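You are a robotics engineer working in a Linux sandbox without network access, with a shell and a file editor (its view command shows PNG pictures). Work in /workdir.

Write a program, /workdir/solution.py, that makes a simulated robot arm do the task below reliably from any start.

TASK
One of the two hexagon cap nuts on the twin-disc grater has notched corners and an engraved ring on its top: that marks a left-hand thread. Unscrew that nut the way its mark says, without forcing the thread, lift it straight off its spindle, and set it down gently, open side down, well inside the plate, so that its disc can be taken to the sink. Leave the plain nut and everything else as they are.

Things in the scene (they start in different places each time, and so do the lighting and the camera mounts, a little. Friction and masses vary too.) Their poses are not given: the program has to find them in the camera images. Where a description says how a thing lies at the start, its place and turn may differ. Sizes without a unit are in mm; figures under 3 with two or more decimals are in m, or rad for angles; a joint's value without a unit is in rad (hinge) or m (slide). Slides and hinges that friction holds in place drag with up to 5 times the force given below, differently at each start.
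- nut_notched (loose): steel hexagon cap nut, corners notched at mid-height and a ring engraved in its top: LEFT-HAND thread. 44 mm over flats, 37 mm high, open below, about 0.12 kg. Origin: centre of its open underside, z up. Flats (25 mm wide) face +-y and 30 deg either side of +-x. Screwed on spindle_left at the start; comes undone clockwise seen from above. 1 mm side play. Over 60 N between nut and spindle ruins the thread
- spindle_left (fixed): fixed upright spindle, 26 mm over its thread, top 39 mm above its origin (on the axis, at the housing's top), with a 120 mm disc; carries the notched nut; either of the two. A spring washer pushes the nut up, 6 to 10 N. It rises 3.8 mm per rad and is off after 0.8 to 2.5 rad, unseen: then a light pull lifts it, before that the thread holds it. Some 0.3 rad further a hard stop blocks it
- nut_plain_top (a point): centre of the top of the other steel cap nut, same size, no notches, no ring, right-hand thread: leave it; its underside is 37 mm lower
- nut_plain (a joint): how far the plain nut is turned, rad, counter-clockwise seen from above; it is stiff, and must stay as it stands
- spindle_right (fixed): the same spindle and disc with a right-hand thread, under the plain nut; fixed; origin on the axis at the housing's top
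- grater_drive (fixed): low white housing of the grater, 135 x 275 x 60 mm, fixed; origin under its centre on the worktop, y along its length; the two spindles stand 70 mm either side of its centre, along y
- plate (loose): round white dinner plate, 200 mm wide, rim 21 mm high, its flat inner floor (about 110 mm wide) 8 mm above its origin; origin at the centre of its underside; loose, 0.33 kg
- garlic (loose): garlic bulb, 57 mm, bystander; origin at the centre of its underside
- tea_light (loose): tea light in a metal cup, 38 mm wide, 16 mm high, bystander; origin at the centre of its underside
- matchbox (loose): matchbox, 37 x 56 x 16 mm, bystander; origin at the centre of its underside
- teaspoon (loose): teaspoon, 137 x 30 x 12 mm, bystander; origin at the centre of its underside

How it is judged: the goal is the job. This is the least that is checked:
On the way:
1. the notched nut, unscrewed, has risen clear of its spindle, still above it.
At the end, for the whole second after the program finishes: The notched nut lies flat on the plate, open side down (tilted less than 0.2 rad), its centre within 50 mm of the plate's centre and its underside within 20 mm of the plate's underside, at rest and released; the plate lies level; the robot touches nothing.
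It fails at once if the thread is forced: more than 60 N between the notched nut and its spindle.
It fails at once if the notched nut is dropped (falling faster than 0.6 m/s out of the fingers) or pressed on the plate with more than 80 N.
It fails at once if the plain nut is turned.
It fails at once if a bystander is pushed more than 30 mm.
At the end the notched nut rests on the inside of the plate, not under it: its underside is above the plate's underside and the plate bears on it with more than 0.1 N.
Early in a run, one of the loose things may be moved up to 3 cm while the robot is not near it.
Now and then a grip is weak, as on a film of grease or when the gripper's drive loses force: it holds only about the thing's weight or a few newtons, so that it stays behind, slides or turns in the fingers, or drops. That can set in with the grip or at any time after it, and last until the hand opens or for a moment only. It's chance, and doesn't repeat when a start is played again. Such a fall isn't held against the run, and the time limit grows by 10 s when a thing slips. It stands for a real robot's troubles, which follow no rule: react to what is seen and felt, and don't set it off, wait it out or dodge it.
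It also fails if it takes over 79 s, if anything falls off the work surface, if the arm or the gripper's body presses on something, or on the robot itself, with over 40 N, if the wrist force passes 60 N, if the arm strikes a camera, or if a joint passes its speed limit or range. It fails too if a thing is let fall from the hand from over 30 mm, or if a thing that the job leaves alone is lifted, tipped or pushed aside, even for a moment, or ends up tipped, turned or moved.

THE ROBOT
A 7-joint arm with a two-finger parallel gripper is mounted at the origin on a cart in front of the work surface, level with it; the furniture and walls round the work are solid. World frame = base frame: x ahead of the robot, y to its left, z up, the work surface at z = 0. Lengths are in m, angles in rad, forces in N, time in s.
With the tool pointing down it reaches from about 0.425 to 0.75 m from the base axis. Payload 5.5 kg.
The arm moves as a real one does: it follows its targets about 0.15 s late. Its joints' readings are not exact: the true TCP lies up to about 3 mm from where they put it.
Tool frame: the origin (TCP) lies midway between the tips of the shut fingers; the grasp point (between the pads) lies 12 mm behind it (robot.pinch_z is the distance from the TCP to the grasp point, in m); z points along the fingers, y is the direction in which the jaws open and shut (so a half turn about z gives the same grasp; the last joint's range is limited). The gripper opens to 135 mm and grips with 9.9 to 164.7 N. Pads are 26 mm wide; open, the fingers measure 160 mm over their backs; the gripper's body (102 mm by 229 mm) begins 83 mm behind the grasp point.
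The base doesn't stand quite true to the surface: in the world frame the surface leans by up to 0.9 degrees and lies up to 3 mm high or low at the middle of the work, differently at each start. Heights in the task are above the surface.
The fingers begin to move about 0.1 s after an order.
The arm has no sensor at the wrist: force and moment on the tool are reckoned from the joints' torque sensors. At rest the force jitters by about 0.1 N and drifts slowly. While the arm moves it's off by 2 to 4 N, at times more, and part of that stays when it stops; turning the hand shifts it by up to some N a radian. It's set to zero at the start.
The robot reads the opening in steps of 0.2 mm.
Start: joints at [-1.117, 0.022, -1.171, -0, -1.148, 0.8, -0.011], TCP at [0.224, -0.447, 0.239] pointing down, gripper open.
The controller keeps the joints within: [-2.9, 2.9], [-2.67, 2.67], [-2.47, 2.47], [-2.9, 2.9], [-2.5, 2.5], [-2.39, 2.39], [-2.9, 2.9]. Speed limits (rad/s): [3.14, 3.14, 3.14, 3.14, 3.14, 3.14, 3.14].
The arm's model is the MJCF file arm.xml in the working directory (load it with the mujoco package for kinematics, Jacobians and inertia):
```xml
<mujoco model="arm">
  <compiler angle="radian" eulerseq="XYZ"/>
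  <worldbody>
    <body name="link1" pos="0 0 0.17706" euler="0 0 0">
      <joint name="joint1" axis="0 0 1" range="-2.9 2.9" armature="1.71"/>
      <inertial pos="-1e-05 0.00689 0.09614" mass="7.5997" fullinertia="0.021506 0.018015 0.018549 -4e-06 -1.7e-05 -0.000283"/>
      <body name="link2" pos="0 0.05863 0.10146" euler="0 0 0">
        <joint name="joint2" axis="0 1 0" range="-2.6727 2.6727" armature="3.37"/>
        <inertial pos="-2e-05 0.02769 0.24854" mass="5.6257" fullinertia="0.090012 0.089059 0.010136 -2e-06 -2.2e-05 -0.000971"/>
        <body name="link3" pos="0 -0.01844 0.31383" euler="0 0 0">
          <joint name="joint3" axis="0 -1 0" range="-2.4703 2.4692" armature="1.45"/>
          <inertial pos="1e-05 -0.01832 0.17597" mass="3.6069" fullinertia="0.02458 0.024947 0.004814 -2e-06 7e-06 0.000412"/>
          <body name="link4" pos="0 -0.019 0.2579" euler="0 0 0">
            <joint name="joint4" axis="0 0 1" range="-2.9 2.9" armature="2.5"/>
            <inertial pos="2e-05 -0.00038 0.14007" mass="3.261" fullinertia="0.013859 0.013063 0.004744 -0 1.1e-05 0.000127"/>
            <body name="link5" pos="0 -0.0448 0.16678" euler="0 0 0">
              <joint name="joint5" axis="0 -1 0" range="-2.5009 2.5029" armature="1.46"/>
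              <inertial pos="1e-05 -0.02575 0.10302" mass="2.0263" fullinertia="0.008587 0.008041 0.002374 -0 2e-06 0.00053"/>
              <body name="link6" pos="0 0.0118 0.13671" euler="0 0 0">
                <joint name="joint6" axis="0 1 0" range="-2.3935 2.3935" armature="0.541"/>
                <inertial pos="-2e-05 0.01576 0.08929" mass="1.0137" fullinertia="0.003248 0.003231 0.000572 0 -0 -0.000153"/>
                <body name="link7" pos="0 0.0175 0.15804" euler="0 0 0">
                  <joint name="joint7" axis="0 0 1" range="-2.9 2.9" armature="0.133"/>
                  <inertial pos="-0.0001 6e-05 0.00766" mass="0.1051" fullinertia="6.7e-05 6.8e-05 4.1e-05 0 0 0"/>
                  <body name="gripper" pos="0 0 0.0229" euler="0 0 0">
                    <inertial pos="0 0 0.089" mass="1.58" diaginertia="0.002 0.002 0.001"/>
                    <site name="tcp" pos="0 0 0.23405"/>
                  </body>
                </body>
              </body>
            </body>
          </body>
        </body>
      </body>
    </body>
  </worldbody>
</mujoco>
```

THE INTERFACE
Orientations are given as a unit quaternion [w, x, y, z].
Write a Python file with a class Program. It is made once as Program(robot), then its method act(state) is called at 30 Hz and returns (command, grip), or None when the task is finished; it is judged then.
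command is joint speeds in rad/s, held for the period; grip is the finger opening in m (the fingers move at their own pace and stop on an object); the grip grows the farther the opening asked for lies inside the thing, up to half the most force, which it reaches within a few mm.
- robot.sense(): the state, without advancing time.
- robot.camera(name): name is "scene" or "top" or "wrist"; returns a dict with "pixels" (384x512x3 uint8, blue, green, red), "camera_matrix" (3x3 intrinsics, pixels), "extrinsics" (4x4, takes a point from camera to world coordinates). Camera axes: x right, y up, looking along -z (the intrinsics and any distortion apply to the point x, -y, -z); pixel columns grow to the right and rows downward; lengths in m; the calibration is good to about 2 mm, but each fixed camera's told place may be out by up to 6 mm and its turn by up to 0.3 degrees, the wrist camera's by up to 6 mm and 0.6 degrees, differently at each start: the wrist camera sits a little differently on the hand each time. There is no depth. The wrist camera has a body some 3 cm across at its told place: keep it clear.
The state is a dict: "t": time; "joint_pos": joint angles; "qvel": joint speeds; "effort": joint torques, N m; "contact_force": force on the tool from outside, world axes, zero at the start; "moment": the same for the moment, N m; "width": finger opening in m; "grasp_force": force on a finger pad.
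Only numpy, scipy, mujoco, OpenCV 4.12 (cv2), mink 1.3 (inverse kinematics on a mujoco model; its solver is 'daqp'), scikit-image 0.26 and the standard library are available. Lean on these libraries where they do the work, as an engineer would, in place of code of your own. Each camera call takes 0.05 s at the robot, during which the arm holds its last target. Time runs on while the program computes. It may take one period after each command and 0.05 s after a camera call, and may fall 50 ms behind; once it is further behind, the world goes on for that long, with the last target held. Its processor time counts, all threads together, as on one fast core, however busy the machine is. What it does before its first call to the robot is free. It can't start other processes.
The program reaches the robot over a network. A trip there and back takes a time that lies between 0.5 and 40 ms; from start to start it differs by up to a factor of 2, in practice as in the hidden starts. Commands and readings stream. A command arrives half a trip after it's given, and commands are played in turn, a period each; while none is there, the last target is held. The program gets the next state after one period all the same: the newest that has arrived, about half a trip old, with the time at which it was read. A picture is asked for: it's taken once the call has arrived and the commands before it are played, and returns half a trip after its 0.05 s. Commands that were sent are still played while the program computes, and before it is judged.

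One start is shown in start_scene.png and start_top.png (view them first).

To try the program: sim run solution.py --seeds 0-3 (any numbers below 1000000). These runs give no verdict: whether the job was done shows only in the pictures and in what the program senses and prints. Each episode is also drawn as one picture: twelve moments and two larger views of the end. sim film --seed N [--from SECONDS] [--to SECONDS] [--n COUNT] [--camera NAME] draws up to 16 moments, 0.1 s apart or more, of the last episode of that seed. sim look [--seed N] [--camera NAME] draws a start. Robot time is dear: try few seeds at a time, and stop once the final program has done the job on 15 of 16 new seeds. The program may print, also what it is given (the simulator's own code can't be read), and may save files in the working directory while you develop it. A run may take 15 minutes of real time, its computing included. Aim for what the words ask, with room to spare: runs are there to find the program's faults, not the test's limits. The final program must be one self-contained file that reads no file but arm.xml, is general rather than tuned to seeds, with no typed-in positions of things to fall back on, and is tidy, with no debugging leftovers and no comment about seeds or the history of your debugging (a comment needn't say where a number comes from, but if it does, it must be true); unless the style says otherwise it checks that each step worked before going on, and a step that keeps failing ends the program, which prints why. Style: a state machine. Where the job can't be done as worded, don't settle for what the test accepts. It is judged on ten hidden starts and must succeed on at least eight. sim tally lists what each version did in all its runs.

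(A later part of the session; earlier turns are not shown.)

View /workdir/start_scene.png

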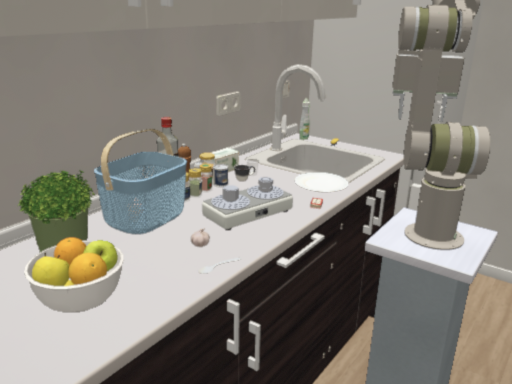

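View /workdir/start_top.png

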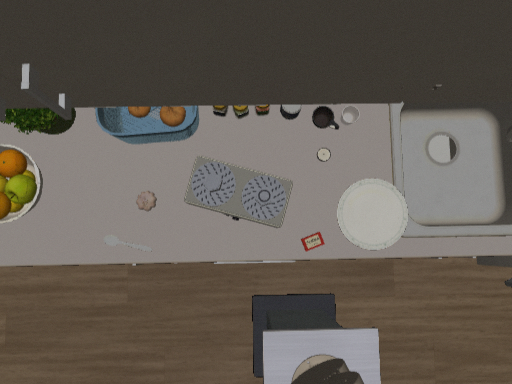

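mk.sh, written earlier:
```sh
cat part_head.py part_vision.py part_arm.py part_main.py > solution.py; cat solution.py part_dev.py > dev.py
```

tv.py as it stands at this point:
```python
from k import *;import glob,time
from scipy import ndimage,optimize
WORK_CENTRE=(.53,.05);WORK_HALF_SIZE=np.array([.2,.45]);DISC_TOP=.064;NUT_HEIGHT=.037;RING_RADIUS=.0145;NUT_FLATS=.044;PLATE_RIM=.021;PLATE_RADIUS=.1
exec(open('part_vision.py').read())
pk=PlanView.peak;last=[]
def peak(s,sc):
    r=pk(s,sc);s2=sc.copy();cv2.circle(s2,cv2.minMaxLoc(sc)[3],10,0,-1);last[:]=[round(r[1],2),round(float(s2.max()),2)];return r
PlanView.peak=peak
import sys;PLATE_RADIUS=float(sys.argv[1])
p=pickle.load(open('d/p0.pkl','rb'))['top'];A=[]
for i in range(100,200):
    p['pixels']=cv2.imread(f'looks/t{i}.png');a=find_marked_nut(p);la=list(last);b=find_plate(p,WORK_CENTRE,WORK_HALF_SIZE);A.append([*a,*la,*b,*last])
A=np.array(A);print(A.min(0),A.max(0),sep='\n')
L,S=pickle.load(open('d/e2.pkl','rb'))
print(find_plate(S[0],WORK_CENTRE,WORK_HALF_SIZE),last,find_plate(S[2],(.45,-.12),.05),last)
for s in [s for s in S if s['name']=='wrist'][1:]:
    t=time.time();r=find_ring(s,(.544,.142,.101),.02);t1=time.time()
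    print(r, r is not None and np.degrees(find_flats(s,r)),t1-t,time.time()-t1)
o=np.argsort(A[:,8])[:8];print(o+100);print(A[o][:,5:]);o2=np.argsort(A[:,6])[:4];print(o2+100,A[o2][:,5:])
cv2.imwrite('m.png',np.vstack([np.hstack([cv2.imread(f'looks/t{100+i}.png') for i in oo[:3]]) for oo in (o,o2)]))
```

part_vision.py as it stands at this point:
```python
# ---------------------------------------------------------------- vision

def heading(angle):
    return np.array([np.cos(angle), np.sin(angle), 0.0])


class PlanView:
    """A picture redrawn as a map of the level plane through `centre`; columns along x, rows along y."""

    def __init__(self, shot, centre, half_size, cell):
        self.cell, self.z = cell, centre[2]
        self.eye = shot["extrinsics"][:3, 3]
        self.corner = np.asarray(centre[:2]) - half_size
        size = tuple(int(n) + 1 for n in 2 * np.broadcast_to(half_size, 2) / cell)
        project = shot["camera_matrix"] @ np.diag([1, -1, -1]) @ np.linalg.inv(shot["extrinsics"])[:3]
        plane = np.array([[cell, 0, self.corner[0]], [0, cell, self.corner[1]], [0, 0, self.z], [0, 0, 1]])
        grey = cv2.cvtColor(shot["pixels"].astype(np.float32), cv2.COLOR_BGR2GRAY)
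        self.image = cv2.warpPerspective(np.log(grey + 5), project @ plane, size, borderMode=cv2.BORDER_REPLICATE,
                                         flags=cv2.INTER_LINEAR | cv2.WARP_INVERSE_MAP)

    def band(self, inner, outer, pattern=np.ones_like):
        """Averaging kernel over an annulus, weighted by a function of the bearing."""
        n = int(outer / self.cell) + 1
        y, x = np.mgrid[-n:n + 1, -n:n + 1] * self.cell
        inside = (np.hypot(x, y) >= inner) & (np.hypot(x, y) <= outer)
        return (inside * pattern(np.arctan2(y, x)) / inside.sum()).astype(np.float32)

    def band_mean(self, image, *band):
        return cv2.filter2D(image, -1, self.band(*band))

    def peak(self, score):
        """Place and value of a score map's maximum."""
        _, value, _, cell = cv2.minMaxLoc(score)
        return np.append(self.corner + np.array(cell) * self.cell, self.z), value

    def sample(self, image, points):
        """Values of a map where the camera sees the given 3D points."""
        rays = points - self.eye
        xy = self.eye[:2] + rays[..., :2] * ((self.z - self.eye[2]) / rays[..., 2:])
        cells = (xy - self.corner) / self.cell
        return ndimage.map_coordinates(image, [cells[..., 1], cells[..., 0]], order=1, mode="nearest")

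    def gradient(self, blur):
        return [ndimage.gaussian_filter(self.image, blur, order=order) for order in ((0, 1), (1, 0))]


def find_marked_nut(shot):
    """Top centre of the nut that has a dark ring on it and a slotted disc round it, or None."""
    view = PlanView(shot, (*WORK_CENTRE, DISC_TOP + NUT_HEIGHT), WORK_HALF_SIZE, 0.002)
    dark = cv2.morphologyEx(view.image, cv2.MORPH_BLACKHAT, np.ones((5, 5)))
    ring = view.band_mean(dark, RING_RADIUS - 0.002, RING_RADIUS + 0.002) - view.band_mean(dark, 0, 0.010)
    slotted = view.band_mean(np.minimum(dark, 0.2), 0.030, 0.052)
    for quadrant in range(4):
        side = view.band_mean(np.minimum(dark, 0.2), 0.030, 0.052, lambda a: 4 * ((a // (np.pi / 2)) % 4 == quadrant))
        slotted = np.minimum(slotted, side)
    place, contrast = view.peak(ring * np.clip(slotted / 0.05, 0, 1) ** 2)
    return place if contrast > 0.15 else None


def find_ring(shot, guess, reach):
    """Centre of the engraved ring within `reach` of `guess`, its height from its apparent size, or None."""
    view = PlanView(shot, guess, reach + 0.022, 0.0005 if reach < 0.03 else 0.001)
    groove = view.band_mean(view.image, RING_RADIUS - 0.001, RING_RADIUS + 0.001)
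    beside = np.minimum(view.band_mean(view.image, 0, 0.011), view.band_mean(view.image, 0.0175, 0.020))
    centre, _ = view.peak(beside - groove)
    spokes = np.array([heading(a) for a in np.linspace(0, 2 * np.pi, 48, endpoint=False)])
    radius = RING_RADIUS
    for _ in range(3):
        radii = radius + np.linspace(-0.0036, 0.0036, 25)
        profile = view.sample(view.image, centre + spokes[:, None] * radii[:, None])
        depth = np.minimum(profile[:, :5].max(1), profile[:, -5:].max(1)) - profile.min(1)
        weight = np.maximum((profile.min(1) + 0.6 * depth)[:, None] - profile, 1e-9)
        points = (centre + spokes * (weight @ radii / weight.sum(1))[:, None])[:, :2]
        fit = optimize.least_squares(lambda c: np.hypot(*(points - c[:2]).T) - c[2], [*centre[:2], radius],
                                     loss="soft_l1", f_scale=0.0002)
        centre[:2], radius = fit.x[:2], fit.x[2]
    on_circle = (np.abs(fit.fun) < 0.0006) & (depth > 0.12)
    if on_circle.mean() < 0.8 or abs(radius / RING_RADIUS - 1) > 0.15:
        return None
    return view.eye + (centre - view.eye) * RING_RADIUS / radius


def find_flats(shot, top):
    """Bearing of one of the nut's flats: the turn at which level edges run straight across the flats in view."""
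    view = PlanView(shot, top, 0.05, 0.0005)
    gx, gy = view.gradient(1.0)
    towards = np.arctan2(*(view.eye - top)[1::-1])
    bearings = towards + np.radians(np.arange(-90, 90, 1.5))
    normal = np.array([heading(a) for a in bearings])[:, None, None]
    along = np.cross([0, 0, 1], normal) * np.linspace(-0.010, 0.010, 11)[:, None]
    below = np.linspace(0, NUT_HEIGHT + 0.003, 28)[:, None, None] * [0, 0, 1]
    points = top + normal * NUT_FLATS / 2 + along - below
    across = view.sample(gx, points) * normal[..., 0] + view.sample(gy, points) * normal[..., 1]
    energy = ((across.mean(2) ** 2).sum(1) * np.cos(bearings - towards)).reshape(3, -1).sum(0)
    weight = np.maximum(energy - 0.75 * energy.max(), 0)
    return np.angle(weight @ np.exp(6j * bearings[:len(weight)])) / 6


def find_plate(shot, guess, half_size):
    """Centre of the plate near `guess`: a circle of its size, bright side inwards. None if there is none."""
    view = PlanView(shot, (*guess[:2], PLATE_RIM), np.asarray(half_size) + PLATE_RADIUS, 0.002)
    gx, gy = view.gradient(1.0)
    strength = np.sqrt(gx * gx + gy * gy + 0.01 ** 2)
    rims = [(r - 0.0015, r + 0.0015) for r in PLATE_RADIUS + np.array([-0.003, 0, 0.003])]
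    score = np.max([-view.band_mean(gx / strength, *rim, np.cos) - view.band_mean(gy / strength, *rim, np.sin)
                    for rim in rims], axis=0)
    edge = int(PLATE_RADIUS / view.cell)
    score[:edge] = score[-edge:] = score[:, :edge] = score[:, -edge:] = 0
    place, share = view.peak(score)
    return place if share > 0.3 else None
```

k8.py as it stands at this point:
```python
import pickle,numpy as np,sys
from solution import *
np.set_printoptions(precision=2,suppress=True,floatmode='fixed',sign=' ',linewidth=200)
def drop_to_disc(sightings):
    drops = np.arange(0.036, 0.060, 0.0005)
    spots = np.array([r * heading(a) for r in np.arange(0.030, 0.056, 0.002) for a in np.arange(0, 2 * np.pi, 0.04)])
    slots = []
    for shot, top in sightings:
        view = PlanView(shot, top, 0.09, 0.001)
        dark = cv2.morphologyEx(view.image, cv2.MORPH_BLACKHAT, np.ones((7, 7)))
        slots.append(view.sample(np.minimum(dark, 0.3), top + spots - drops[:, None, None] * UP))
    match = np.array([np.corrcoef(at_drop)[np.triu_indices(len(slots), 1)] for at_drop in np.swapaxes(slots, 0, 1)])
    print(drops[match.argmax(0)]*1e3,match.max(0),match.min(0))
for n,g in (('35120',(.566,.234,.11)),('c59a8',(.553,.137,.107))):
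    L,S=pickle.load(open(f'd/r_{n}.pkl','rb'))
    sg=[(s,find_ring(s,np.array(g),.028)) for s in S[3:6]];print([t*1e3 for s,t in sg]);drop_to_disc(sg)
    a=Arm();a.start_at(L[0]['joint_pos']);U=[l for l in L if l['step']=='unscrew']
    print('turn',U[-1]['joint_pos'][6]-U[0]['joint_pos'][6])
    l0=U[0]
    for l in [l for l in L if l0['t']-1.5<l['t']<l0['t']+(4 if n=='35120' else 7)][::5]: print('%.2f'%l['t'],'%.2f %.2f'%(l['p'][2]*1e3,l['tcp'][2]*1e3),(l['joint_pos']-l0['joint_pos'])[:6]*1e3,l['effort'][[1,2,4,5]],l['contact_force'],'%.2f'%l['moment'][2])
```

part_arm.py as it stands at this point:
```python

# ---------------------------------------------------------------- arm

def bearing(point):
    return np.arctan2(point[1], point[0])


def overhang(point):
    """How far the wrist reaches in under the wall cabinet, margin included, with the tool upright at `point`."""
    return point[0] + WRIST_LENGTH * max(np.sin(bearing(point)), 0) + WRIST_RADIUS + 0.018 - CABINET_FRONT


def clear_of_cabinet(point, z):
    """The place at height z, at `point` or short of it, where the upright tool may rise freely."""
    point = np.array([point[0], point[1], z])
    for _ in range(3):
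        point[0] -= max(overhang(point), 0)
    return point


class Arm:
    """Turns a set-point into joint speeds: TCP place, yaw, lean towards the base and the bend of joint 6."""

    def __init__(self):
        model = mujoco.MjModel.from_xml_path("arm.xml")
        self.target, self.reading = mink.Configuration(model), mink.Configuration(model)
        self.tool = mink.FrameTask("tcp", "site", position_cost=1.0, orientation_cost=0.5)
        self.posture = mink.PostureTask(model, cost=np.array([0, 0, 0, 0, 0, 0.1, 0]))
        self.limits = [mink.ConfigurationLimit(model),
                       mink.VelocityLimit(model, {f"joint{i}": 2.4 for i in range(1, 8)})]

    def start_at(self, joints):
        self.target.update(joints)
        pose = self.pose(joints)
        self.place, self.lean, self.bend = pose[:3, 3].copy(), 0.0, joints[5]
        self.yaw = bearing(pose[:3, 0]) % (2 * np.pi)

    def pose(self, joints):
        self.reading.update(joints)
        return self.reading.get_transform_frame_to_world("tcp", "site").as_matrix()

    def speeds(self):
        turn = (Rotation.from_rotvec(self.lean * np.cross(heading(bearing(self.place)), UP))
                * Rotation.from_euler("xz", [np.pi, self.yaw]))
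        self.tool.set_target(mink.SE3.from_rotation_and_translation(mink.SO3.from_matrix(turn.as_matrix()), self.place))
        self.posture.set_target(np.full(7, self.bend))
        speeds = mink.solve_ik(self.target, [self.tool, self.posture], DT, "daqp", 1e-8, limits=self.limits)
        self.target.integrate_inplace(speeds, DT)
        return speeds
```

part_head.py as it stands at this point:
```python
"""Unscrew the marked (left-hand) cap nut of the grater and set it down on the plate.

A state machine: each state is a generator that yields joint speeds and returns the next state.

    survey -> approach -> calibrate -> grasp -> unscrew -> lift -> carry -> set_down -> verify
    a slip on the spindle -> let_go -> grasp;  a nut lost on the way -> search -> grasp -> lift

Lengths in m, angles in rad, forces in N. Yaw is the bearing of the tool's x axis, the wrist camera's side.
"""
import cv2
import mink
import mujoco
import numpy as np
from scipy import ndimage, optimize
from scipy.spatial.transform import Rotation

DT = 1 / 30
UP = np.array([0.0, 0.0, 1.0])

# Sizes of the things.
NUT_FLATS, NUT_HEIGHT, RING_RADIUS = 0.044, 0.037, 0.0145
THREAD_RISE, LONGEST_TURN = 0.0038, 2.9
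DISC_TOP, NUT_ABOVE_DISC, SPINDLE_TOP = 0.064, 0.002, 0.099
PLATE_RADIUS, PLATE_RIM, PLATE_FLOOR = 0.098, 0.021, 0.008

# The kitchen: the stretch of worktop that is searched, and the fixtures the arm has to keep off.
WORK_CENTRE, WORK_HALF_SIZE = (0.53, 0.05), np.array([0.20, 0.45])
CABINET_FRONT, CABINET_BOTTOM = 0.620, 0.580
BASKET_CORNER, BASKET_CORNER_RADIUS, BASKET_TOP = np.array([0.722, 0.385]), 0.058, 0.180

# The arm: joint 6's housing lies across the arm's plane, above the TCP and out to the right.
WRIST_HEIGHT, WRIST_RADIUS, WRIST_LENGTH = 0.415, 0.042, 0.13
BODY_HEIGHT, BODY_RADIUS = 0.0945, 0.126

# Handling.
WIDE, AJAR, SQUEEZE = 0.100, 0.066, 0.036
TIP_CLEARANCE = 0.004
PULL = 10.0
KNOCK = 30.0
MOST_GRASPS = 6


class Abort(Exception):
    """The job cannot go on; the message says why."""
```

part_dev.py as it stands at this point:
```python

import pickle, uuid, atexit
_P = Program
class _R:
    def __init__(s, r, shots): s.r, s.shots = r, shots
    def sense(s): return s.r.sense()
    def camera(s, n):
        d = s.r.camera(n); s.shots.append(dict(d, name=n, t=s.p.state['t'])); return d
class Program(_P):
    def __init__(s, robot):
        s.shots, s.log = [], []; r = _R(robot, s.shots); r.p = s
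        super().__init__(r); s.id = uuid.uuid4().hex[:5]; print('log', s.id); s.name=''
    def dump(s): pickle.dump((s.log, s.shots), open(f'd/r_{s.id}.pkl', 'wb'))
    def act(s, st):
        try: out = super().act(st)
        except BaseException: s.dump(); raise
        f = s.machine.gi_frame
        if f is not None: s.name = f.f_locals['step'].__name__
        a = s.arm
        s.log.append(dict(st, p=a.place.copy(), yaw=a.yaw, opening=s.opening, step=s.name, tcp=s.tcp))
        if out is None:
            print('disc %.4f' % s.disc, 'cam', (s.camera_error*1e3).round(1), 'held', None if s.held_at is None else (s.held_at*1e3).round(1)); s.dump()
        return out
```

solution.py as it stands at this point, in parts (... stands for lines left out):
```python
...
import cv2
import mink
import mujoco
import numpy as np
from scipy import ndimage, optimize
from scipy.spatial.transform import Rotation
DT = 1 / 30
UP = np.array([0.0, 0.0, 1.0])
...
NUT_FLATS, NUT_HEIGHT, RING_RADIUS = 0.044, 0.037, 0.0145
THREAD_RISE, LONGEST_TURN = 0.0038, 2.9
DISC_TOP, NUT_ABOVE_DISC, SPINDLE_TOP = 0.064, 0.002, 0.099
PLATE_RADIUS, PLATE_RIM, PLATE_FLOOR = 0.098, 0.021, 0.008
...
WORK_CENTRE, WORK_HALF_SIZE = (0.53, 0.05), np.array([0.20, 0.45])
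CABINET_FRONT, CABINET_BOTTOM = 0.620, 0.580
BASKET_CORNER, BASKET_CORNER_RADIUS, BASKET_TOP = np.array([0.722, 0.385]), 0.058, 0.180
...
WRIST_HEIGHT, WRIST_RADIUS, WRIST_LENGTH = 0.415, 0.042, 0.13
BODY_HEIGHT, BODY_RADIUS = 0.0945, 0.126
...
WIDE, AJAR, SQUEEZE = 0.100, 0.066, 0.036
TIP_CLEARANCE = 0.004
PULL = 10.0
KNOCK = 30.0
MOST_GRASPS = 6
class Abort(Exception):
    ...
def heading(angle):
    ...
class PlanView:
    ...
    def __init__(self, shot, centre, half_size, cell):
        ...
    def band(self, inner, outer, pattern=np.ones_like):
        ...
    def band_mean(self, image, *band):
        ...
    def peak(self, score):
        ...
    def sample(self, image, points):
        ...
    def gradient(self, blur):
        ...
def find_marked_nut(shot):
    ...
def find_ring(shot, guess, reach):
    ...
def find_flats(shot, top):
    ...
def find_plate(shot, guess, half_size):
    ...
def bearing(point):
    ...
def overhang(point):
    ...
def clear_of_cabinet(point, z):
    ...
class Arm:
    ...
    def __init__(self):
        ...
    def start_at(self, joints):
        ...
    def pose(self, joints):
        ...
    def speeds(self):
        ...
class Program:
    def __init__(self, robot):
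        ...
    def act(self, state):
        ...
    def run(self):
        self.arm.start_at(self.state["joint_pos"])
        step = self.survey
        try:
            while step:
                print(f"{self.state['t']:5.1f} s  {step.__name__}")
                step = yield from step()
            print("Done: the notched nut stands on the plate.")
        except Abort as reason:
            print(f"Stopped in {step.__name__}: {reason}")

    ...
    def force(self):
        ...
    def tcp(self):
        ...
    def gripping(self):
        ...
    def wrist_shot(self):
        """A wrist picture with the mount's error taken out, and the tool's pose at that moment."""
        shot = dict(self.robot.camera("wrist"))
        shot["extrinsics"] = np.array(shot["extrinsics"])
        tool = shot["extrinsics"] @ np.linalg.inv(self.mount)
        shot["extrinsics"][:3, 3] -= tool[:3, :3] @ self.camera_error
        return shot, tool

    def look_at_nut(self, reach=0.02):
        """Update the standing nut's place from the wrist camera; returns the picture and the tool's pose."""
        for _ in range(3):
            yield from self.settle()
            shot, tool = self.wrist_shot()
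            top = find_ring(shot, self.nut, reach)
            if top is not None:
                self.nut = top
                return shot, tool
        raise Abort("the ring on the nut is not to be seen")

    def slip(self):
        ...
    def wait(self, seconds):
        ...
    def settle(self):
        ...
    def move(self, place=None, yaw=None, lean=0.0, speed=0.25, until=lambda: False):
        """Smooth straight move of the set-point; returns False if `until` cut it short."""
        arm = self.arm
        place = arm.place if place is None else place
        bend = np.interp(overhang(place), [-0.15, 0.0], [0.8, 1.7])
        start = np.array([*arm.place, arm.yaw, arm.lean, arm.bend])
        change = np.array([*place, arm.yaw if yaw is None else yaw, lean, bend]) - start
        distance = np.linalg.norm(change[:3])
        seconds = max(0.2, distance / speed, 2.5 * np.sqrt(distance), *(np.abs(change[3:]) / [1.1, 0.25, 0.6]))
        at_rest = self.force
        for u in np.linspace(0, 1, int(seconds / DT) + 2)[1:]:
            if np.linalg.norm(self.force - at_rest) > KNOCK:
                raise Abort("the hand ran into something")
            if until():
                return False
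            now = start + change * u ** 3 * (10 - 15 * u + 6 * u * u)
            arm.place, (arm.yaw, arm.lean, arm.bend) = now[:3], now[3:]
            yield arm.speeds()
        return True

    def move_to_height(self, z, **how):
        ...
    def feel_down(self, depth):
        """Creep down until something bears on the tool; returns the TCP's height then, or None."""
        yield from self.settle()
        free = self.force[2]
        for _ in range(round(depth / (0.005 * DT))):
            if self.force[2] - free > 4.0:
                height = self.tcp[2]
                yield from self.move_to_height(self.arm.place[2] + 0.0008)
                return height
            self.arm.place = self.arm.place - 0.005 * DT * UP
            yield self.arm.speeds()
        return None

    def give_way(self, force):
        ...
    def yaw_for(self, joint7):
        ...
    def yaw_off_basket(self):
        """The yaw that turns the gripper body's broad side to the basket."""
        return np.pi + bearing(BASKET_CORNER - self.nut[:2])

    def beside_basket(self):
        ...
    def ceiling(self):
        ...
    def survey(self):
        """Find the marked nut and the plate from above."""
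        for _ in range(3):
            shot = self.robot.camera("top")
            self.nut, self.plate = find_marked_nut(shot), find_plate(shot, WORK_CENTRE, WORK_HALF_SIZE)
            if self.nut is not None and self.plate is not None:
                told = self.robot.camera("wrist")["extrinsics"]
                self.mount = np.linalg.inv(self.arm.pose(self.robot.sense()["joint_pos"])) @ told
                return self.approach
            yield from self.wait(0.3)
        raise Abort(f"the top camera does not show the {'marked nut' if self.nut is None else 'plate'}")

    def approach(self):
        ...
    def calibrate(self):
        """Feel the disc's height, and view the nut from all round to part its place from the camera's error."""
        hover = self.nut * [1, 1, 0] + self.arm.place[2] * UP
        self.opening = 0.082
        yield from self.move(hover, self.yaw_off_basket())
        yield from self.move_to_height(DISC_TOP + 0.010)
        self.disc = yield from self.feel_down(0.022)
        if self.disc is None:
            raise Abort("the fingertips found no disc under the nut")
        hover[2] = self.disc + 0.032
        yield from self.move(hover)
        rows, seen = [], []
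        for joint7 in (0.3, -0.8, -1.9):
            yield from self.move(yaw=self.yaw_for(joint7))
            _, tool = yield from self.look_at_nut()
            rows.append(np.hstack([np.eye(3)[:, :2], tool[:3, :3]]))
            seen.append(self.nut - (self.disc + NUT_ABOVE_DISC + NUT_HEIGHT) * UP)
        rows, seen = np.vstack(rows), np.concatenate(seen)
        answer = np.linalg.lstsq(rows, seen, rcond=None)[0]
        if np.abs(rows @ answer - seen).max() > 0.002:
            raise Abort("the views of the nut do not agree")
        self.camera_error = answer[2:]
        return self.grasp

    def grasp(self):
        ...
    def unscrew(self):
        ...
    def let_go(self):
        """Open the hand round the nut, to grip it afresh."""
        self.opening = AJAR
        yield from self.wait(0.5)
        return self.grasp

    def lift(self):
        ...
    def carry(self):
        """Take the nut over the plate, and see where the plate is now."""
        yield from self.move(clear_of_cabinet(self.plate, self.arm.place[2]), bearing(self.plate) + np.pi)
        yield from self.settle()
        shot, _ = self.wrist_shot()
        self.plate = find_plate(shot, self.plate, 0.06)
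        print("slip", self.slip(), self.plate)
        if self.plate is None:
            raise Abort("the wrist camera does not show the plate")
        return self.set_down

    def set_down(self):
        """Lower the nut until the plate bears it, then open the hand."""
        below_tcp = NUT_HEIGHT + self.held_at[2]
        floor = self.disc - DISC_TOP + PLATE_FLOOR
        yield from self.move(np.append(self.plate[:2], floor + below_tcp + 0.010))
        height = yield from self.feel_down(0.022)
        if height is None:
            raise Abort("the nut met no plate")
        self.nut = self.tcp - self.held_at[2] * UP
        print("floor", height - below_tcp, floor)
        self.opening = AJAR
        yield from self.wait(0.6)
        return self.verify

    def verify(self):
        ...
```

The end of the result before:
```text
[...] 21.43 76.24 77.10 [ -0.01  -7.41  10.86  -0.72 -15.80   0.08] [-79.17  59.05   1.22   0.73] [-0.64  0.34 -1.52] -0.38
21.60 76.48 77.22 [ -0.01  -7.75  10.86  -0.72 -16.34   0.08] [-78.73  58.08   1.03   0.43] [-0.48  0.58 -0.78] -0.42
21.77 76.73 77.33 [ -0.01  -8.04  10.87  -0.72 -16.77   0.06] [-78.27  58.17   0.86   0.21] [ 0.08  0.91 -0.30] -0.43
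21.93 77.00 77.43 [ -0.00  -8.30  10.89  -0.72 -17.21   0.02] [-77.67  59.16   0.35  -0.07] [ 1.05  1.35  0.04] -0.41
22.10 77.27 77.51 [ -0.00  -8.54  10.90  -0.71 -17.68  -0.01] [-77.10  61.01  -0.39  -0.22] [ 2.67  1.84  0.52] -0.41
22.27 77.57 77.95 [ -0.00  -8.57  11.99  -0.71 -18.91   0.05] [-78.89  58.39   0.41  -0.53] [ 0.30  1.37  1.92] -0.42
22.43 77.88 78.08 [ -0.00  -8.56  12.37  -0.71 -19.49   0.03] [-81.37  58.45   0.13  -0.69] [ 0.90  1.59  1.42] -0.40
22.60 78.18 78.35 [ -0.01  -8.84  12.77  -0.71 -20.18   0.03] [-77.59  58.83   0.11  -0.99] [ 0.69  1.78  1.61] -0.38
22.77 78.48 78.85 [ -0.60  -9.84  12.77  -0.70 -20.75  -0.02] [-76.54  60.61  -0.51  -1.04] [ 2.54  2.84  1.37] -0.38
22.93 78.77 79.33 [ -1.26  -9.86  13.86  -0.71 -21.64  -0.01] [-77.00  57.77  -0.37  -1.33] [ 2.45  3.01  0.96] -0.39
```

```bash
cd /workdir; python - <<'E'
s=open('part_vision.py').read()
s=s.replace('''def find_flats(''','''def drop_to_disc(sightings):
    """How far the disc lies below the nut's top: the depth at which its slots coincide in the (picture, top) pairs."""
    drops = np.arange(NUT_HEIGHT, NUT_HEIGHT + 0.020, 0.0005)
    spots = np.concatenate([r * heading(np.arange(0, 2 * np.pi, 0.04)) for r in np.arange(0.030, 0.056, 0.002)])
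    slots = []
    for shot, top in sightings:
        view = PlanView(shot, top, 0.09, 0.001)
        slots.append(view.sample(np.minimum(view.dark_marks(7), 0.3), top + spots - drops[:, None, None] * UP))
    pairs = np.triu_indices(len(slots), 1)
    match = [np.corrcoef(at_drop)[pairs].mean() for at_drop in np.swapaxes(slots, 0, 1)]
    return drops[np.argmax(match)] if max(match) > 0.25 else None


def find_flats(''')
s=s.replace("np.array([np.cos(angle), np.sin(angle), 0.0])","np.stack([np.cos(angle), np.sin(angle), np.zeros_like(angle)], axis=-1)")
s=s.replace("np.array([heading(a) for a in np.linspace(0, 2 * np.pi, 48, endpoint=False)])","heading(np.linspace(0, 2 * np.pi, 48, endpoint=False))")
s=s.replace("np.array([heading(a) for a in bearings])","heading(bearings)")
s=s.replace("np.cross([0, 0, 1], normal)","np.cross(UP, normal)").replace("[:, None, None] * [0, 0, 1]","[:, None, None] * UP")
s=s.replace("towards = np.arctan2(*(view.eye - top)[1::-1])","towards = bearing(view.eye - top)")
s=s.replace('''class PlanView:''','''def bearing(vector):
    return np.arctan2(vector[1], vector[0])


class PlanView:''')
s=s.replace('''    def gradient(self, blur):
        return [ndimage.gaussian_filter(self.image, blur, order=order) for order in ((0, 1), (1, 0))]
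''','''    def gradient(self):
        return [ndimage.gaussian_filter(self.image, 1.0, order=order) for order in ((0, 1), (1, 0))]

    def dark_marks(self, cells):
        """Depth of the dark marks narrower than so many cells."""
        return cv2.morphologyEx(self.image, cv2.MORPH_BLACKHAT, np.ones((cells, cells)))
''').replace("view.gradient(1.0)","view.gradient()")
s=s.replace('''    def band(self, inner, outer, pattern=np.ones_like):
        """Averaging kernel over an annulus, weighted by a function of the bearing."""''','''    def band_mean(self, image, inner, outer, pattern=np.ones_like):
        """Mean of a map over an annulus round each cell, weighted by a function of the bearing."""''')
s=s.replace('''        return (inside * pattern(np.arctan2(y, x)) / inside.sum()).astype(np.float32)

    def band_mean(self, image, *band):
        return cv2.filter2D(image, -1, self.band(*band))
''','''        return cv2.filter2D(image, -1, inside * pattern(np.arctan2(y, x)) / inside.sum())
''')
a=s.index("    view = PlanView(shot, (*WORK_CENTRE");b=s.index("    place, contrast")
s=s[:a]+'''    view = PlanView(shot, (*WORK_CENTRE, NUT_TOP), WORK_HALF_SIZE, 0.002)
    dark = view.dark_marks(5)
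    ring = view.band_mean(dark, RING_RADIUS - 0.002, RING_RADIUS + 0.002) - view.band_mean(dark, 0, 0.010)
    slotted = np.min([view.band_mean(np.minimum(dark, 0.2), 0.030, 0.052, lambda a: 4 * (a // (np.pi / 2) == quarter))
                      for quarter in range(-2, 2)], axis=0)
'''+s[b:]
s=s.replace('''    beside = np.minimum(view.band_mean(view.image, 0, 0.011), view.band_mean(view.image, 0.0175, 0.020))
    centre, _ = view.peak(beside - groove)
''','''    within, without = view.band_mean(view.image, 0, 0.011), view.band_mean(view.image, 0.0175, 0.020)
    centre, contrast = view.peak(np.minimum(within, without) - groove - 0.5 * np.abs(within - without))
    if contrast < 0.1:
        return None
''').replace("< 0.0006)","< 0.001)")
s=s.replace("# ---------------------------------------------------------------- vision\n\n","# ---------------------------------------------------------------- vision\n\n")
open('part_vision.py','w').write(s)
s=open('part_arm.py').read()
s=s.replace('''def bearing(point):
    return np.arctan2(point[1], point[0])


''','')
open('part_arm.py','w').write(s)
s=open('part_head.py').read()
s=s.replace("DISC_TOP, NUT_ABOVE_DISC, SPINDLE_TOP = 0.064, 0.002, 0.099","HOUSING_TOP, DISC_TOP, SPINDLE_TOP, NUT_TOP = 0.060, 0.064, 0.099, 0.110")
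s=s[:s.index("# Handling.")]+'''# Handling.
WIDE, HALF_OPEN, AJAR, SQUEEZE = 0.100, 0.082, 0.066, 0.036  # finger openings
TIP_CLEARANCE = 0.005  # fingertips above the nut's underside
TRAVEL_HEIGHT = 0.145
MOST_SLIP = 0.002
MOST_FORCE, MOST_TORQUE = 32.0, 2.0
MOST_GRASPS = 6


class Abort(Exception):
    """The job cannot go on; the message says why."""


'''
s=s.replace('''    a slip on the spindle -> let_go -> grasp;  a nut lost on the way -> search -> grasp -> lift
''','''    the nut slips while on the spindle: let_go -> grasp
    the nut is lost on the way:         search -> grasp -> pick_up -> carry
''')
open('part_head.py','w').write(s)
E
cat > part_main.py <<'E'

# ---------------------------------------------------------------- the job

class Program:
    def __init__(self, robot):
        self.robot, self.arm = robot, Arm()
        self.state = None
        self.opening = WIDE
        self.mount = None                # the wrist camera's told pose in the tool frame
        self.camera_error = np.zeros(3)  # what it adds to a place near the fingers, in the tool frame
        self.level = 0.0                 # height of the worktop, as the arm reckons it
        self.nut = None                  # top centre of the nut where it last stood
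        self.spindle = None              # the same, when it last stood on its spindle
        self.plate = None
        self.held_at = None              # top centre of the gripped nut, in the tool frame
        self.no_load = None              # force reading just before the grip
        self.threaded, self.high_grip = True, False
        self.grasps = 0
        self.machine = self.run()

    def act(self, state):
        self.state = state
        speeds = next(self.machine, None)
        return None if speeds is None else (speeds, self.opening)

    def run(self):
        self.arm.start_at(self.state["joint_pos"])
        step = self.survey
        try:
            while step:
                print(f"{self.state['t']:5.1f} s  {step.__name__}")
                step = yield from step()
            print("Done: the notched nut stands on the plate.")
        except Abort as reason:
            print(f"Stopped in {step.__name__}: {reason}.")

    # ---- sensing

    @property
    def force(self):
        return np.array(self.state["contact_force"])

    @property
    def tcp(self):
        return self.arm.pose(self.state["joint_pos"])[:3, 3]

    def off_flats(self):
        """True unless the jaws are shut on two flats."""
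        return abs(self.state["width"] - NUT_FLATS) > 0.002

    def hand_empty(self):
        return self.state["width"] < SQUEEZE + 0.002

    def on_spindle(self):
        return np.linalg.norm((self.nut - self.spindle)[:2]) < 0.006

    def wrist_shot(self):
        """A wrist picture with the mount's error taken out, and the tool's pose at that moment."""
        shot = dict(self.robot.camera("wrist"))
        shot["extrinsics"] = np.array(shot["extrinsics"])
        tool = shot["extrinsics"] @ np.linalg.inv(self.mount)
        shot["extrinsics"][:3, 3] -= tool[:3, :3] @ self.camera_error
        return shot, tool

    def look_at_nut(self, reach=0.02):
        """Update the standing nut's place from the wrist camera; returns the picture and the tool's pose."""
        for _ in range(3):
            yield from self.settle()
            shot, tool = self.wrist_shot()
            top = find_ring(shot, self.nut, reach)
            if top is not None:
                self.nut = top
                return shot, tool
        raise Abort("the ring on the nut is not to be seen")

    def check_hold(self):
        """Update the nut's place in the fingers; returns how far it has slid, infinity if it is not there."""
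        yield from self.settle()
        shot, tool = self.wrist_shot()
        expected = tool[:3, :3] @ self.held_at + tool[:3, 3]
        for drop in (0.0, 0.018):
            top = find_ring(shot, expected - drop * UP, 0.02)
            if top is not None and not self.hand_empty():
                self.held_at = tool[:3, :3].T @ (top - tool[:3, 3])
                return np.linalg.norm(top - expected)
        return np.inf

    # ---- clearances

    def ceiling(self):
        """Greatest TCP height with the wrist under the cabinet."""
        return self.level + CABINET_BOTTOM - WRIST_HEIGHT - WRIST_RADIUS - 0.008

    def above_basket(self):
        """Least TCP height at which the gripper's body turns clear over the basket."""
        return self.level + BASKET_TOP + 0.004 - BODY_HEIGHT

    def beside_basket(self):
        return np.linalg.norm(BASKET_CORNER - self.nut[:2]) < BASKET_CORNER_RADIUS + BODY_RADIUS + 0.008

    def yaw_off_basket(self):
        """The yaw that turns the gripper body's broad side to the basket."""
        return np.pi + bearing(BASKET_CORNER - self.nut[:2])

    def yaw_for(self, joint7):
        """The yaw that goes with this angle of the last joint, with the tool over the nut."""
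        return np.pi + bearing(self.nut) - joint7

    # ---- motions

    def wait(self, seconds):
        for _ in range(round(seconds / DT)):
            yield self.arm.speeds()

    def settle(self):
        yield from self.wait(0.2)
        for _ in range(20):
            if np.abs(self.state["qvel"]).max() < 0.015:
                break
            yield self.arm.speeds()

    def move(self, place=None, yaw=None, lean=0.0, speed=0.25, until=lambda: False):
        """Smooth straight move of the set-point, cut short by `until`.

        Near the cabinet joint 6 bends further, which keeps the forearm's end down behind the wrist.
        """
        arm = self.arm
        place = arm.place if place is None else place
        bend = np.interp(overhang(place), [-0.15, 0.0], [0.8, 1.7])
        start = np.array([*arm.place, arm.yaw, arm.lean, arm.bend])
        change = np.array([*place, arm.yaw if yaw is None else yaw, lean, bend]) - start
        distance = np.linalg.norm(change[:3])
        seconds = max(0.2, distance / speed, 2.5 * np.sqrt(distance), *(np.abs(change[3:]) / [1.1, 0.25, 0.6]))
        at_rest = self.force
        for u in np.linspace(0, 1, int(seconds / DT) + 2)[1:]:
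            if np.linalg.norm(self.force - at_rest) > MOST_FORCE:
                raise Abort("the hand ran into something")
            if until():
                return
            now = start + change * u ** 3 * (10 - 15 * u + 6 * u * u)
            arm.place, (arm.yaw, arm.lean, arm.bend) = now[:3], now[3:]
            yield arm.speeds()

    def move_to_height(self, z, **how):
        yield from self.move(np.append(self.arm.place[:2], z), **how)

    def move_round_nut(self):
        """Bring the open fingers down round the standing nut; under the cabinet, by going in level."""
        height = self.nut[2] - 0.004
        yield from self.move(clear_of_cabinet(self.nut, TRAVEL_HEIGHT), np.pi, speed=0.3)
        yield from self.move_to_height(height)
        yield from self.move(np.append(self.nut[:2], height))

    def feel_down(self, depth):
        """Creep down until something bears on the tool; returns the TCP's height then, or None."""
        yield from self.settle()
        free = self.force[2]
        for _ in range(round(depth / (0.005 * DT))):
            if self.force[2] - free > 5.0:
                height = self.tcp[2]
                yield from self.move_to_height(self.arm.place[2] + 0.0008)
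                return height
            self.arm.place = self.arm.place - 0.005 * DT * UP
            yield self.arm.speeds()
        return None

    def rise_with_nut(self, speed):
        """One period of rising at `speed`, giving way to any side force beyond the sensing's own error."""
        side = (self.force - self.no_load) * [1, 1, 0]
        size = max(np.linalg.norm(side), 1.0)
        self.arm.place = self.arm.place + (speed * UP + side / size * np.clip(1e-4 * (size - 12.0), 0, 0.003)) * DT
        return self.arm.speeds()

    # ---- states

    def survey(self):
        """Find the marked nut and the plate from above."""
        for _ in range(3):
            shot = self.robot.camera("top")
            self.nut, self.plate = find_marked_nut(shot), find_plate(shot, WORK_CENTRE, WORK_HALF_SIZE)
            if self.nut is not None and self.plate is not None:
                told = self.robot.camera("wrist")["extrinsics"]
                self.mount = np.linalg.inv(self.arm.pose(self.robot.sense()["joint_pos"])) @ told
                return self.approach
            yield from self.wait(0.3)
        raise Abort(f"the top camera does not show the {'marked nut' if self.nut is None else 'plate'}")

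    def approach(self):
        """Go to the nut, and make sure from close by that it is the one with the ring."""
        yield from self.move_round_nut()
        yield from self.look_at_nut(0.028)
        return self.calibrate

    def calibrate(self):
        """Feel the disc's height, and view the nut from three sides to part its place from the camera's error."""
        self.opening = HALF_OPEN
        yield from self.move(np.append(self.nut[:2], self.arm.place[2]), self.yaw_off_basket())
        yield from self.move_to_height(DISC_TOP + 0.011)
        disc = yield from self.feel_down(0.024)
        if disc is None:
            raise Abort("the fingertips found no disc under the nut")
        self.level = disc - DISC_TOP
        yield from self.move_to_height(self.above_basket())
        sightings, rows = [], []
        for joint7 in (0.3, -0.8, -1.9):
            yield from self.move(yaw=self.yaw_for(joint7))
            shot, tool = yield from self.look_at_nut()
            sightings.append((shot, self.nut))
            rows.append(np.hstack([np.eye(3)[:, :2], tool[:3, :3]]))
        drop = drop_to_disc(sightings)
        if drop is None:
            raise Abort("the disc's slots are not to be seen")
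        rows, seen = np.vstack(rows), np.concatenate([top - (disc + drop) * UP for _, top in sightings])
        answer = np.linalg.lstsq(rows, seen, rcond=None)[0]
        if np.abs(rows @ answer - seen).max() > 0.003:
            raise Abort("the views of the nut do not agree")
        self.nut = self.spindle = np.append(answer[:2], disc + drop)
        self.camera_error = answer[2:]
        return self.grasp

    def grasp(self):
        """Centre the jaws on two flats and shut them: low on the nut, unless the body must turn over the basket."""
        self.grasps += 1
        if self.grasps > MOST_GRASPS:
            raise Abort(f"{MOST_GRASPS} grasps have not got the nut onto the plate")
        shot, _ = yield from self.look_at_nut()
        on_spindle = self.on_spindle()
        wanted = self.yaw_off_basket() if on_spindle and not self.threaded else self.yaw_for(-1.5)
        square = find_flats(shot, self.nut) + np.pi / 2
        yaw = square + np.round((wanted - square) / (np.pi / 3)) * np.pi / 3
        height = self.nut[2] - NUT_HEIGHT + TIP_CLEARANCE
        self.high_grip = self.threaded and self.beside_basket() and height < self.above_basket()
        turning_height = max(self.arm.place[2], self.above_basket()) if self.beside_basket() else self.arm.place[2]
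        yield from self.move_to_height(turning_height)
        yield from self.move(np.append(self.nut[:2], turning_height), yaw)
        self.opening = NUT_FLATS + 0.014
        if self.high_grip:
            height = self.above_basket() + 0.001
            yield from self.move_to_height(height - 0.001)
        elif on_spindle:
            # Arriving from below takes up the joints' friction in the direction of the pull to come.
            yield from self.move_to_height(self.level + DISC_TOP + 0.003)
            yield from self.move_to_height(height - 0.003)
        else:
            yield from self.move_to_height(height, speed=0.02)
        _, tool = yield from self.look_at_nut()
        yield from self.move(np.append((self.arm.place + self.nut - tool[:3, 3])[:2], height))
        yield from self.settle()
        self.no_load = self.force
        for self.opening in np.linspace(NUT_FLATS + 0.004, SQUEEZE, 18):
            yield self.rise_with_nut(0.0)
        _, tool = yield from self.look_at_nut()
        if self.off_flats():
            return self.let_go
        self.held_at = tool[:3, :3].T @ (self.nut - tool[:3, 3])
        return self.unscrew if on_spindle else self.pick_up

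    def unscrew(self):
        """Rise slowly, and turn clockwise as fast as the thread pulls back: once it lets go, the turning stops."""
        start_yaw, start_height, start_torque = self.arm.yaw, self.tcp[2], self.state["moment"][2]
        deadline = self.state["t"] + 13.0
        turn = 0.0
        while self.tcp[2] - start_height - THREAD_RISE * turn < 0.0045:
            load = self.force - self.no_load
            if self.off_flats() or np.linalg.norm(load) > MOST_FORCE + 8.0 or self.state["t"] > deadline:
                return self.let_go
            pull = -load[2]
            if self.state["moment"][2] - start_torque < MOST_TORQUE and turn < LONGEST_TURN:
                turn += np.clip(0.06 * (pull - 4.0), 0, 0.7) * DT
            self.arm.yaw = start_yaw - turn
            yield self.rise_with_nut(np.interp(pull, [13.0, 20.0], [0.0017, 0.0]))
        if (yield from self.check_hold()) > MOST_SLIP:
            return self.let_go
        self.threaded = False
        self.spindle = self.nut = self.tcp - self.held_at[2] * UP
        if self.high_grip:
            yield from self.move_to_height(self.arm.place[2] - 0.004)
            return self.let_go
        return self.lift

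    def let_go(self):
        """Open the hand round the nut, to grip it afresh."""
        self.opening = AJAR
        yield from self.wait(0.5)
        return self.grasp

    def lift(self):
        """Straight up off the spindle; under the cabinet the hand then leans back to rise further."""
        arm, speed = self.arm, 0.0
        deadline = self.state["t"] + 6.0
        while arm.place[2] < self.ceiling() and not self.hand_empty():
            pull = self.no_load[2] - self.force[2]
            if pull > 25.0 or self.state["t"] > deadline:
                return self.put_back
            speed = min(speed + 0.03 * DT, np.interp(pull, [6.0, 16.0], [0.022, 0.0]))
            yield self.rise_with_nut(speed)
        if (yield from self.check_hold()) > MOST_SLIP:
            return self.put_back
        lean = np.arcsin(max(overhang(arm.place), 0) / (WRIST_HEIGHT * np.cos(bearing(arm.place))))
        yield from self.move(lean=lean)
        yield from self.move_to_height(self.level + TRAVEL_HEIGHT, lean=lean, until=self.hand_empty)
        return self.search if self.hand_empty() else self.carry

    def put_back(self):
        """Lower a nut that slides or sticks back down its spindle."""
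        if not self.hand_empty():
            above_seat = self.tcp[2] - self.held_at[2] - self.spindle[2] + 0.003
            yield from self.move_to_height(self.arm.place[2] - max(above_seat, 0), speed=0.012,
                                           until=lambda: self.force[2] - self.no_load[2] > 6.0)
        return self.let_go

    def pick_up(self):
        """Raise a nut that was gripped away from its spindle."""
        yield from self.move_to_height(self.arm.place[2] + 0.008)
        if (yield from self.check_hold()) > MOST_SLIP:
            yield from self.move_to_height(self.arm.place[2] - 0.006, speed=0.01)
            return self.let_go
        below_ceiling = min(self.arm.place[2] + 0.06, self.ceiling())
        yield from self.move_to_height(below_ceiling, until=self.hand_empty)
        yield from self.move(clear_of_cabinet(self.arm.place, below_ceiling), until=self.hand_empty)
        yield from self.move_to_height(self.level + TRAVEL_HEIGHT, until=self.hand_empty)
        return self.search if self.hand_empty() else self.carry

    def carry(self):
        """Take the nut over the plate, and see where the plate is now."""
        over_plate = clear_of_cabinet(self.plate, self.arm.place[2])
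        yield from self.move(over_plate, np.pi + bearing(self.plate), until=self.hand_empty)
        if (yield from self.check_hold()) == np.inf and self.hand_empty():
            return self.search
        yield from self.look_at_plate()
        return self.set_down

    def look_at_plate(self):
        for _ in range(3):
            plate = find_plate(self.wrist_shot()[0], self.plate, 0.06)
            if plate is not None:
                self.plate = plate
                return
            yield from self.move(self.arm.place - [0.01, 0, 0])
            yield from self.settle()
        raise Abort("the wrist camera does not show the plate")

    def set_down(self):
        """Lower the nut until the plate bears it, then open the hand."""
        floor = self.level + PLATE_FLOOR
        yield from self.move(np.append(self.plate[:2], floor + 0.045), until=self.hand_empty)
        yield from self.check_hold()
        if self.hand_empty():
            return self.search
        below_tcp = max(NUT_HEIGHT + self.held_at[2], 0)
        yield from self.move_to_height(floor + below_tcp + 0.009, speed=0.04, until=self.hand_empty)
        if self.hand_empty():
            return self.search
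        if (yield from self.feel_down(below_tcp + 0.024)) is None:
            raise Abort("the nut met no plate")
        self.nut = np.append(self.tcp[:2], floor + NUT_HEIGHT)
        self.opening = AJAR
        yield from self.wait(0.6)
        yield from self.move_to_height(self.nut[2] + 0.04)
        return self.verify

    def verify(self):
        """With the hand drawn back, see that the nut stands ring up on the plate's flat floor."""
        yield from self.look_at_nut()
        yield from self.look_at_plate()
        off_centre = np.linalg.norm((self.nut - self.plate)[:2])
        off_floor = self.nut[2] - NUT_HEIGHT - PLATE_FLOOR - self.level
        print(f"The nut is {1000 * off_centre:.0f} mm from the plate's centre.")
        if off_centre < 0.025 and abs(off_floor) < 0.015:
            return None
        yield from self.move(self.nut + 0.015 * UP)
        return self.grasp

    def search(self):
        """Find a nut that fell: on the worktop, the plate, the grater or back on its spindle."""
        self.opening = WIDE
        fell_at = self.tcp
        if self.arm.place[2] < self.ceiling() and overhang(self.arm.place) > 0:
            yield from self.move(clear_of_cabinet(self.arm.place, self.arm.place[2]), lean=self.arm.lean)
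        for aside in (0.0, 0.07, -0.07):
            yield from self.move(clear_of_cabinet(fell_at + [0.03, aside, 0], self.level + TRAVEL_HEIGHT), np.pi)
            yield from self.settle()
            shot, _ = self.wrist_shot()
            for top in (NUT_HEIGHT + PLATE_FLOOR / 2, NUT_TOP - 0.005):
                nut = find_ring(shot, np.append(fell_at[:2], self.level + top), 0.15)
                if nut is None or abs(nut[2] - self.level - top) > 0.02:
                    continue
                self.nut = nut
                if np.linalg.norm((nut - self.plate)[:2]) < 0.06:
                    yield from self.move(clear_of_cabinet(nut, nut[2] + 0.06))
                    return self.verify
                if overhang(nut) > 0 and nut[2] + 0.015 > self.ceiling():
                    yield from self.move_round_nut()
                else:
                    yield from self.move(clear_of_cabinet(nut, self.arm.place[2]))
                    yield from self.move_to_height(min(self.arm.place[2], self.ceiling()) if overhang(nut) > 0
                                                   else self.arm.place[2])
                    yield from self.move(nut + 0.015 * UP)
                return self.grasp
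        raise Abort("the nut fell and is not to be seen standing ring up")
E
sed -i "s/'disc %.4f' % s.disc/'level %.4f' % s.level/" part_dev.py; sh mk.sh; sim run dev.py --seeds 196,175,102,2
```

```text
seed 196: ran (36.71 s, 0.18 s of it while the program computed)
  peaks (forces smoothed over 0.04 s; joint_speed as a share of its limit): {'wrist_N': 14.61, 'joint_speed': 0.62}
  printed:
    log dc1f7
      0.0 s  survey
      0.0 s  approach
      4.2 s  calibrate
     13.5 s  grasp
     17.3 s  unscrew
     23.4 s  lift
     26.7 s  carry
     28.5 s  set_down
     35.0 s  verify
    The nut is 5 mm from the plate's centre.
    Done: the notched nut stands on the plate.
    level -0.0002 cam [-2.7  3.7  3.3] held [ -0.4  -0.2 -32.8]
seed 175: ran (41.03 s, 0.11 s of it while the program computed)
  peaks (forces smoothed over 0.04 s; joint_speed as a share of its limit): {'wrist_N': 16.15, 'joint_speed': 0.6}
  printed:
    log c8a27
      0.0 s  survey
      0.0 s  approach
      4.7 s  calibrate
     12.5 s  grasp
     15.4 s  unscrew
     21.3 s  let_go
     21.8 s  grasp
     25.7 s  unscrew
     28.9 s  lift
     31.9 s  carry
     34.2 s  set_down
     39.3 s  verify
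    The nut is 5 mm from the plate's centre.
    Done: the notched nut stands on the plate.
    level 0.0000 cam [-5.4  1.4  6.7] held [  0.3   0.  -32. ]
seed 102: ran (16.12 s, 0.17 s of it while the program computed)
  peaks (forces smoothed over 0.04 s; joint_speed as a share of its limit): {'wrist_N': 15.88, 'joint_speed': 0.62}
  printed:
    log fbb8a
      0.0 s  survey
      0.0 s  approach
      3.4 s  calibrate
     12.2 s  grasp
    Stopped in grasp: the ring on the nut is not to be seen.
    level -0.0022 cam [ 0.9 -1.2  8.2] held None
seed 2: ran (34.83 s, 0.27 s of it while the program computed)
  peaks (forces smoothed over 0.04 s; joint_speed as a share of its limit): {'wrist_N': 16.54, 'joint_speed': 0.62}
  printed:
    log 4e7af
      0.0 s  survey
      0.0 s  approach
      3.4 s  calibrate
     12.9 s  grasp
     16.1 s  unscrew
     22.7 s  lift
     25.3 s  carry
     26.8 s  set_down
     33.1 s  verify
    The nut is 5 mm from the plate's centre.
    Done: the notched nut stands on the plate.
    level -0.0023 cam [-6.   0.5  3.2] held [  0.6  -0.  -32.6]
seed 2 drawn, picture: /workdir/pics/film_20_2.png
seed 102 drawn, picture: /workdir/pics/film_20_102.png
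seed 175 drawn, picture: /workdir/pics/film_20_175.png
seed 196 drawn, picture: /workdir/pics/film_20_196.png
4 run
```

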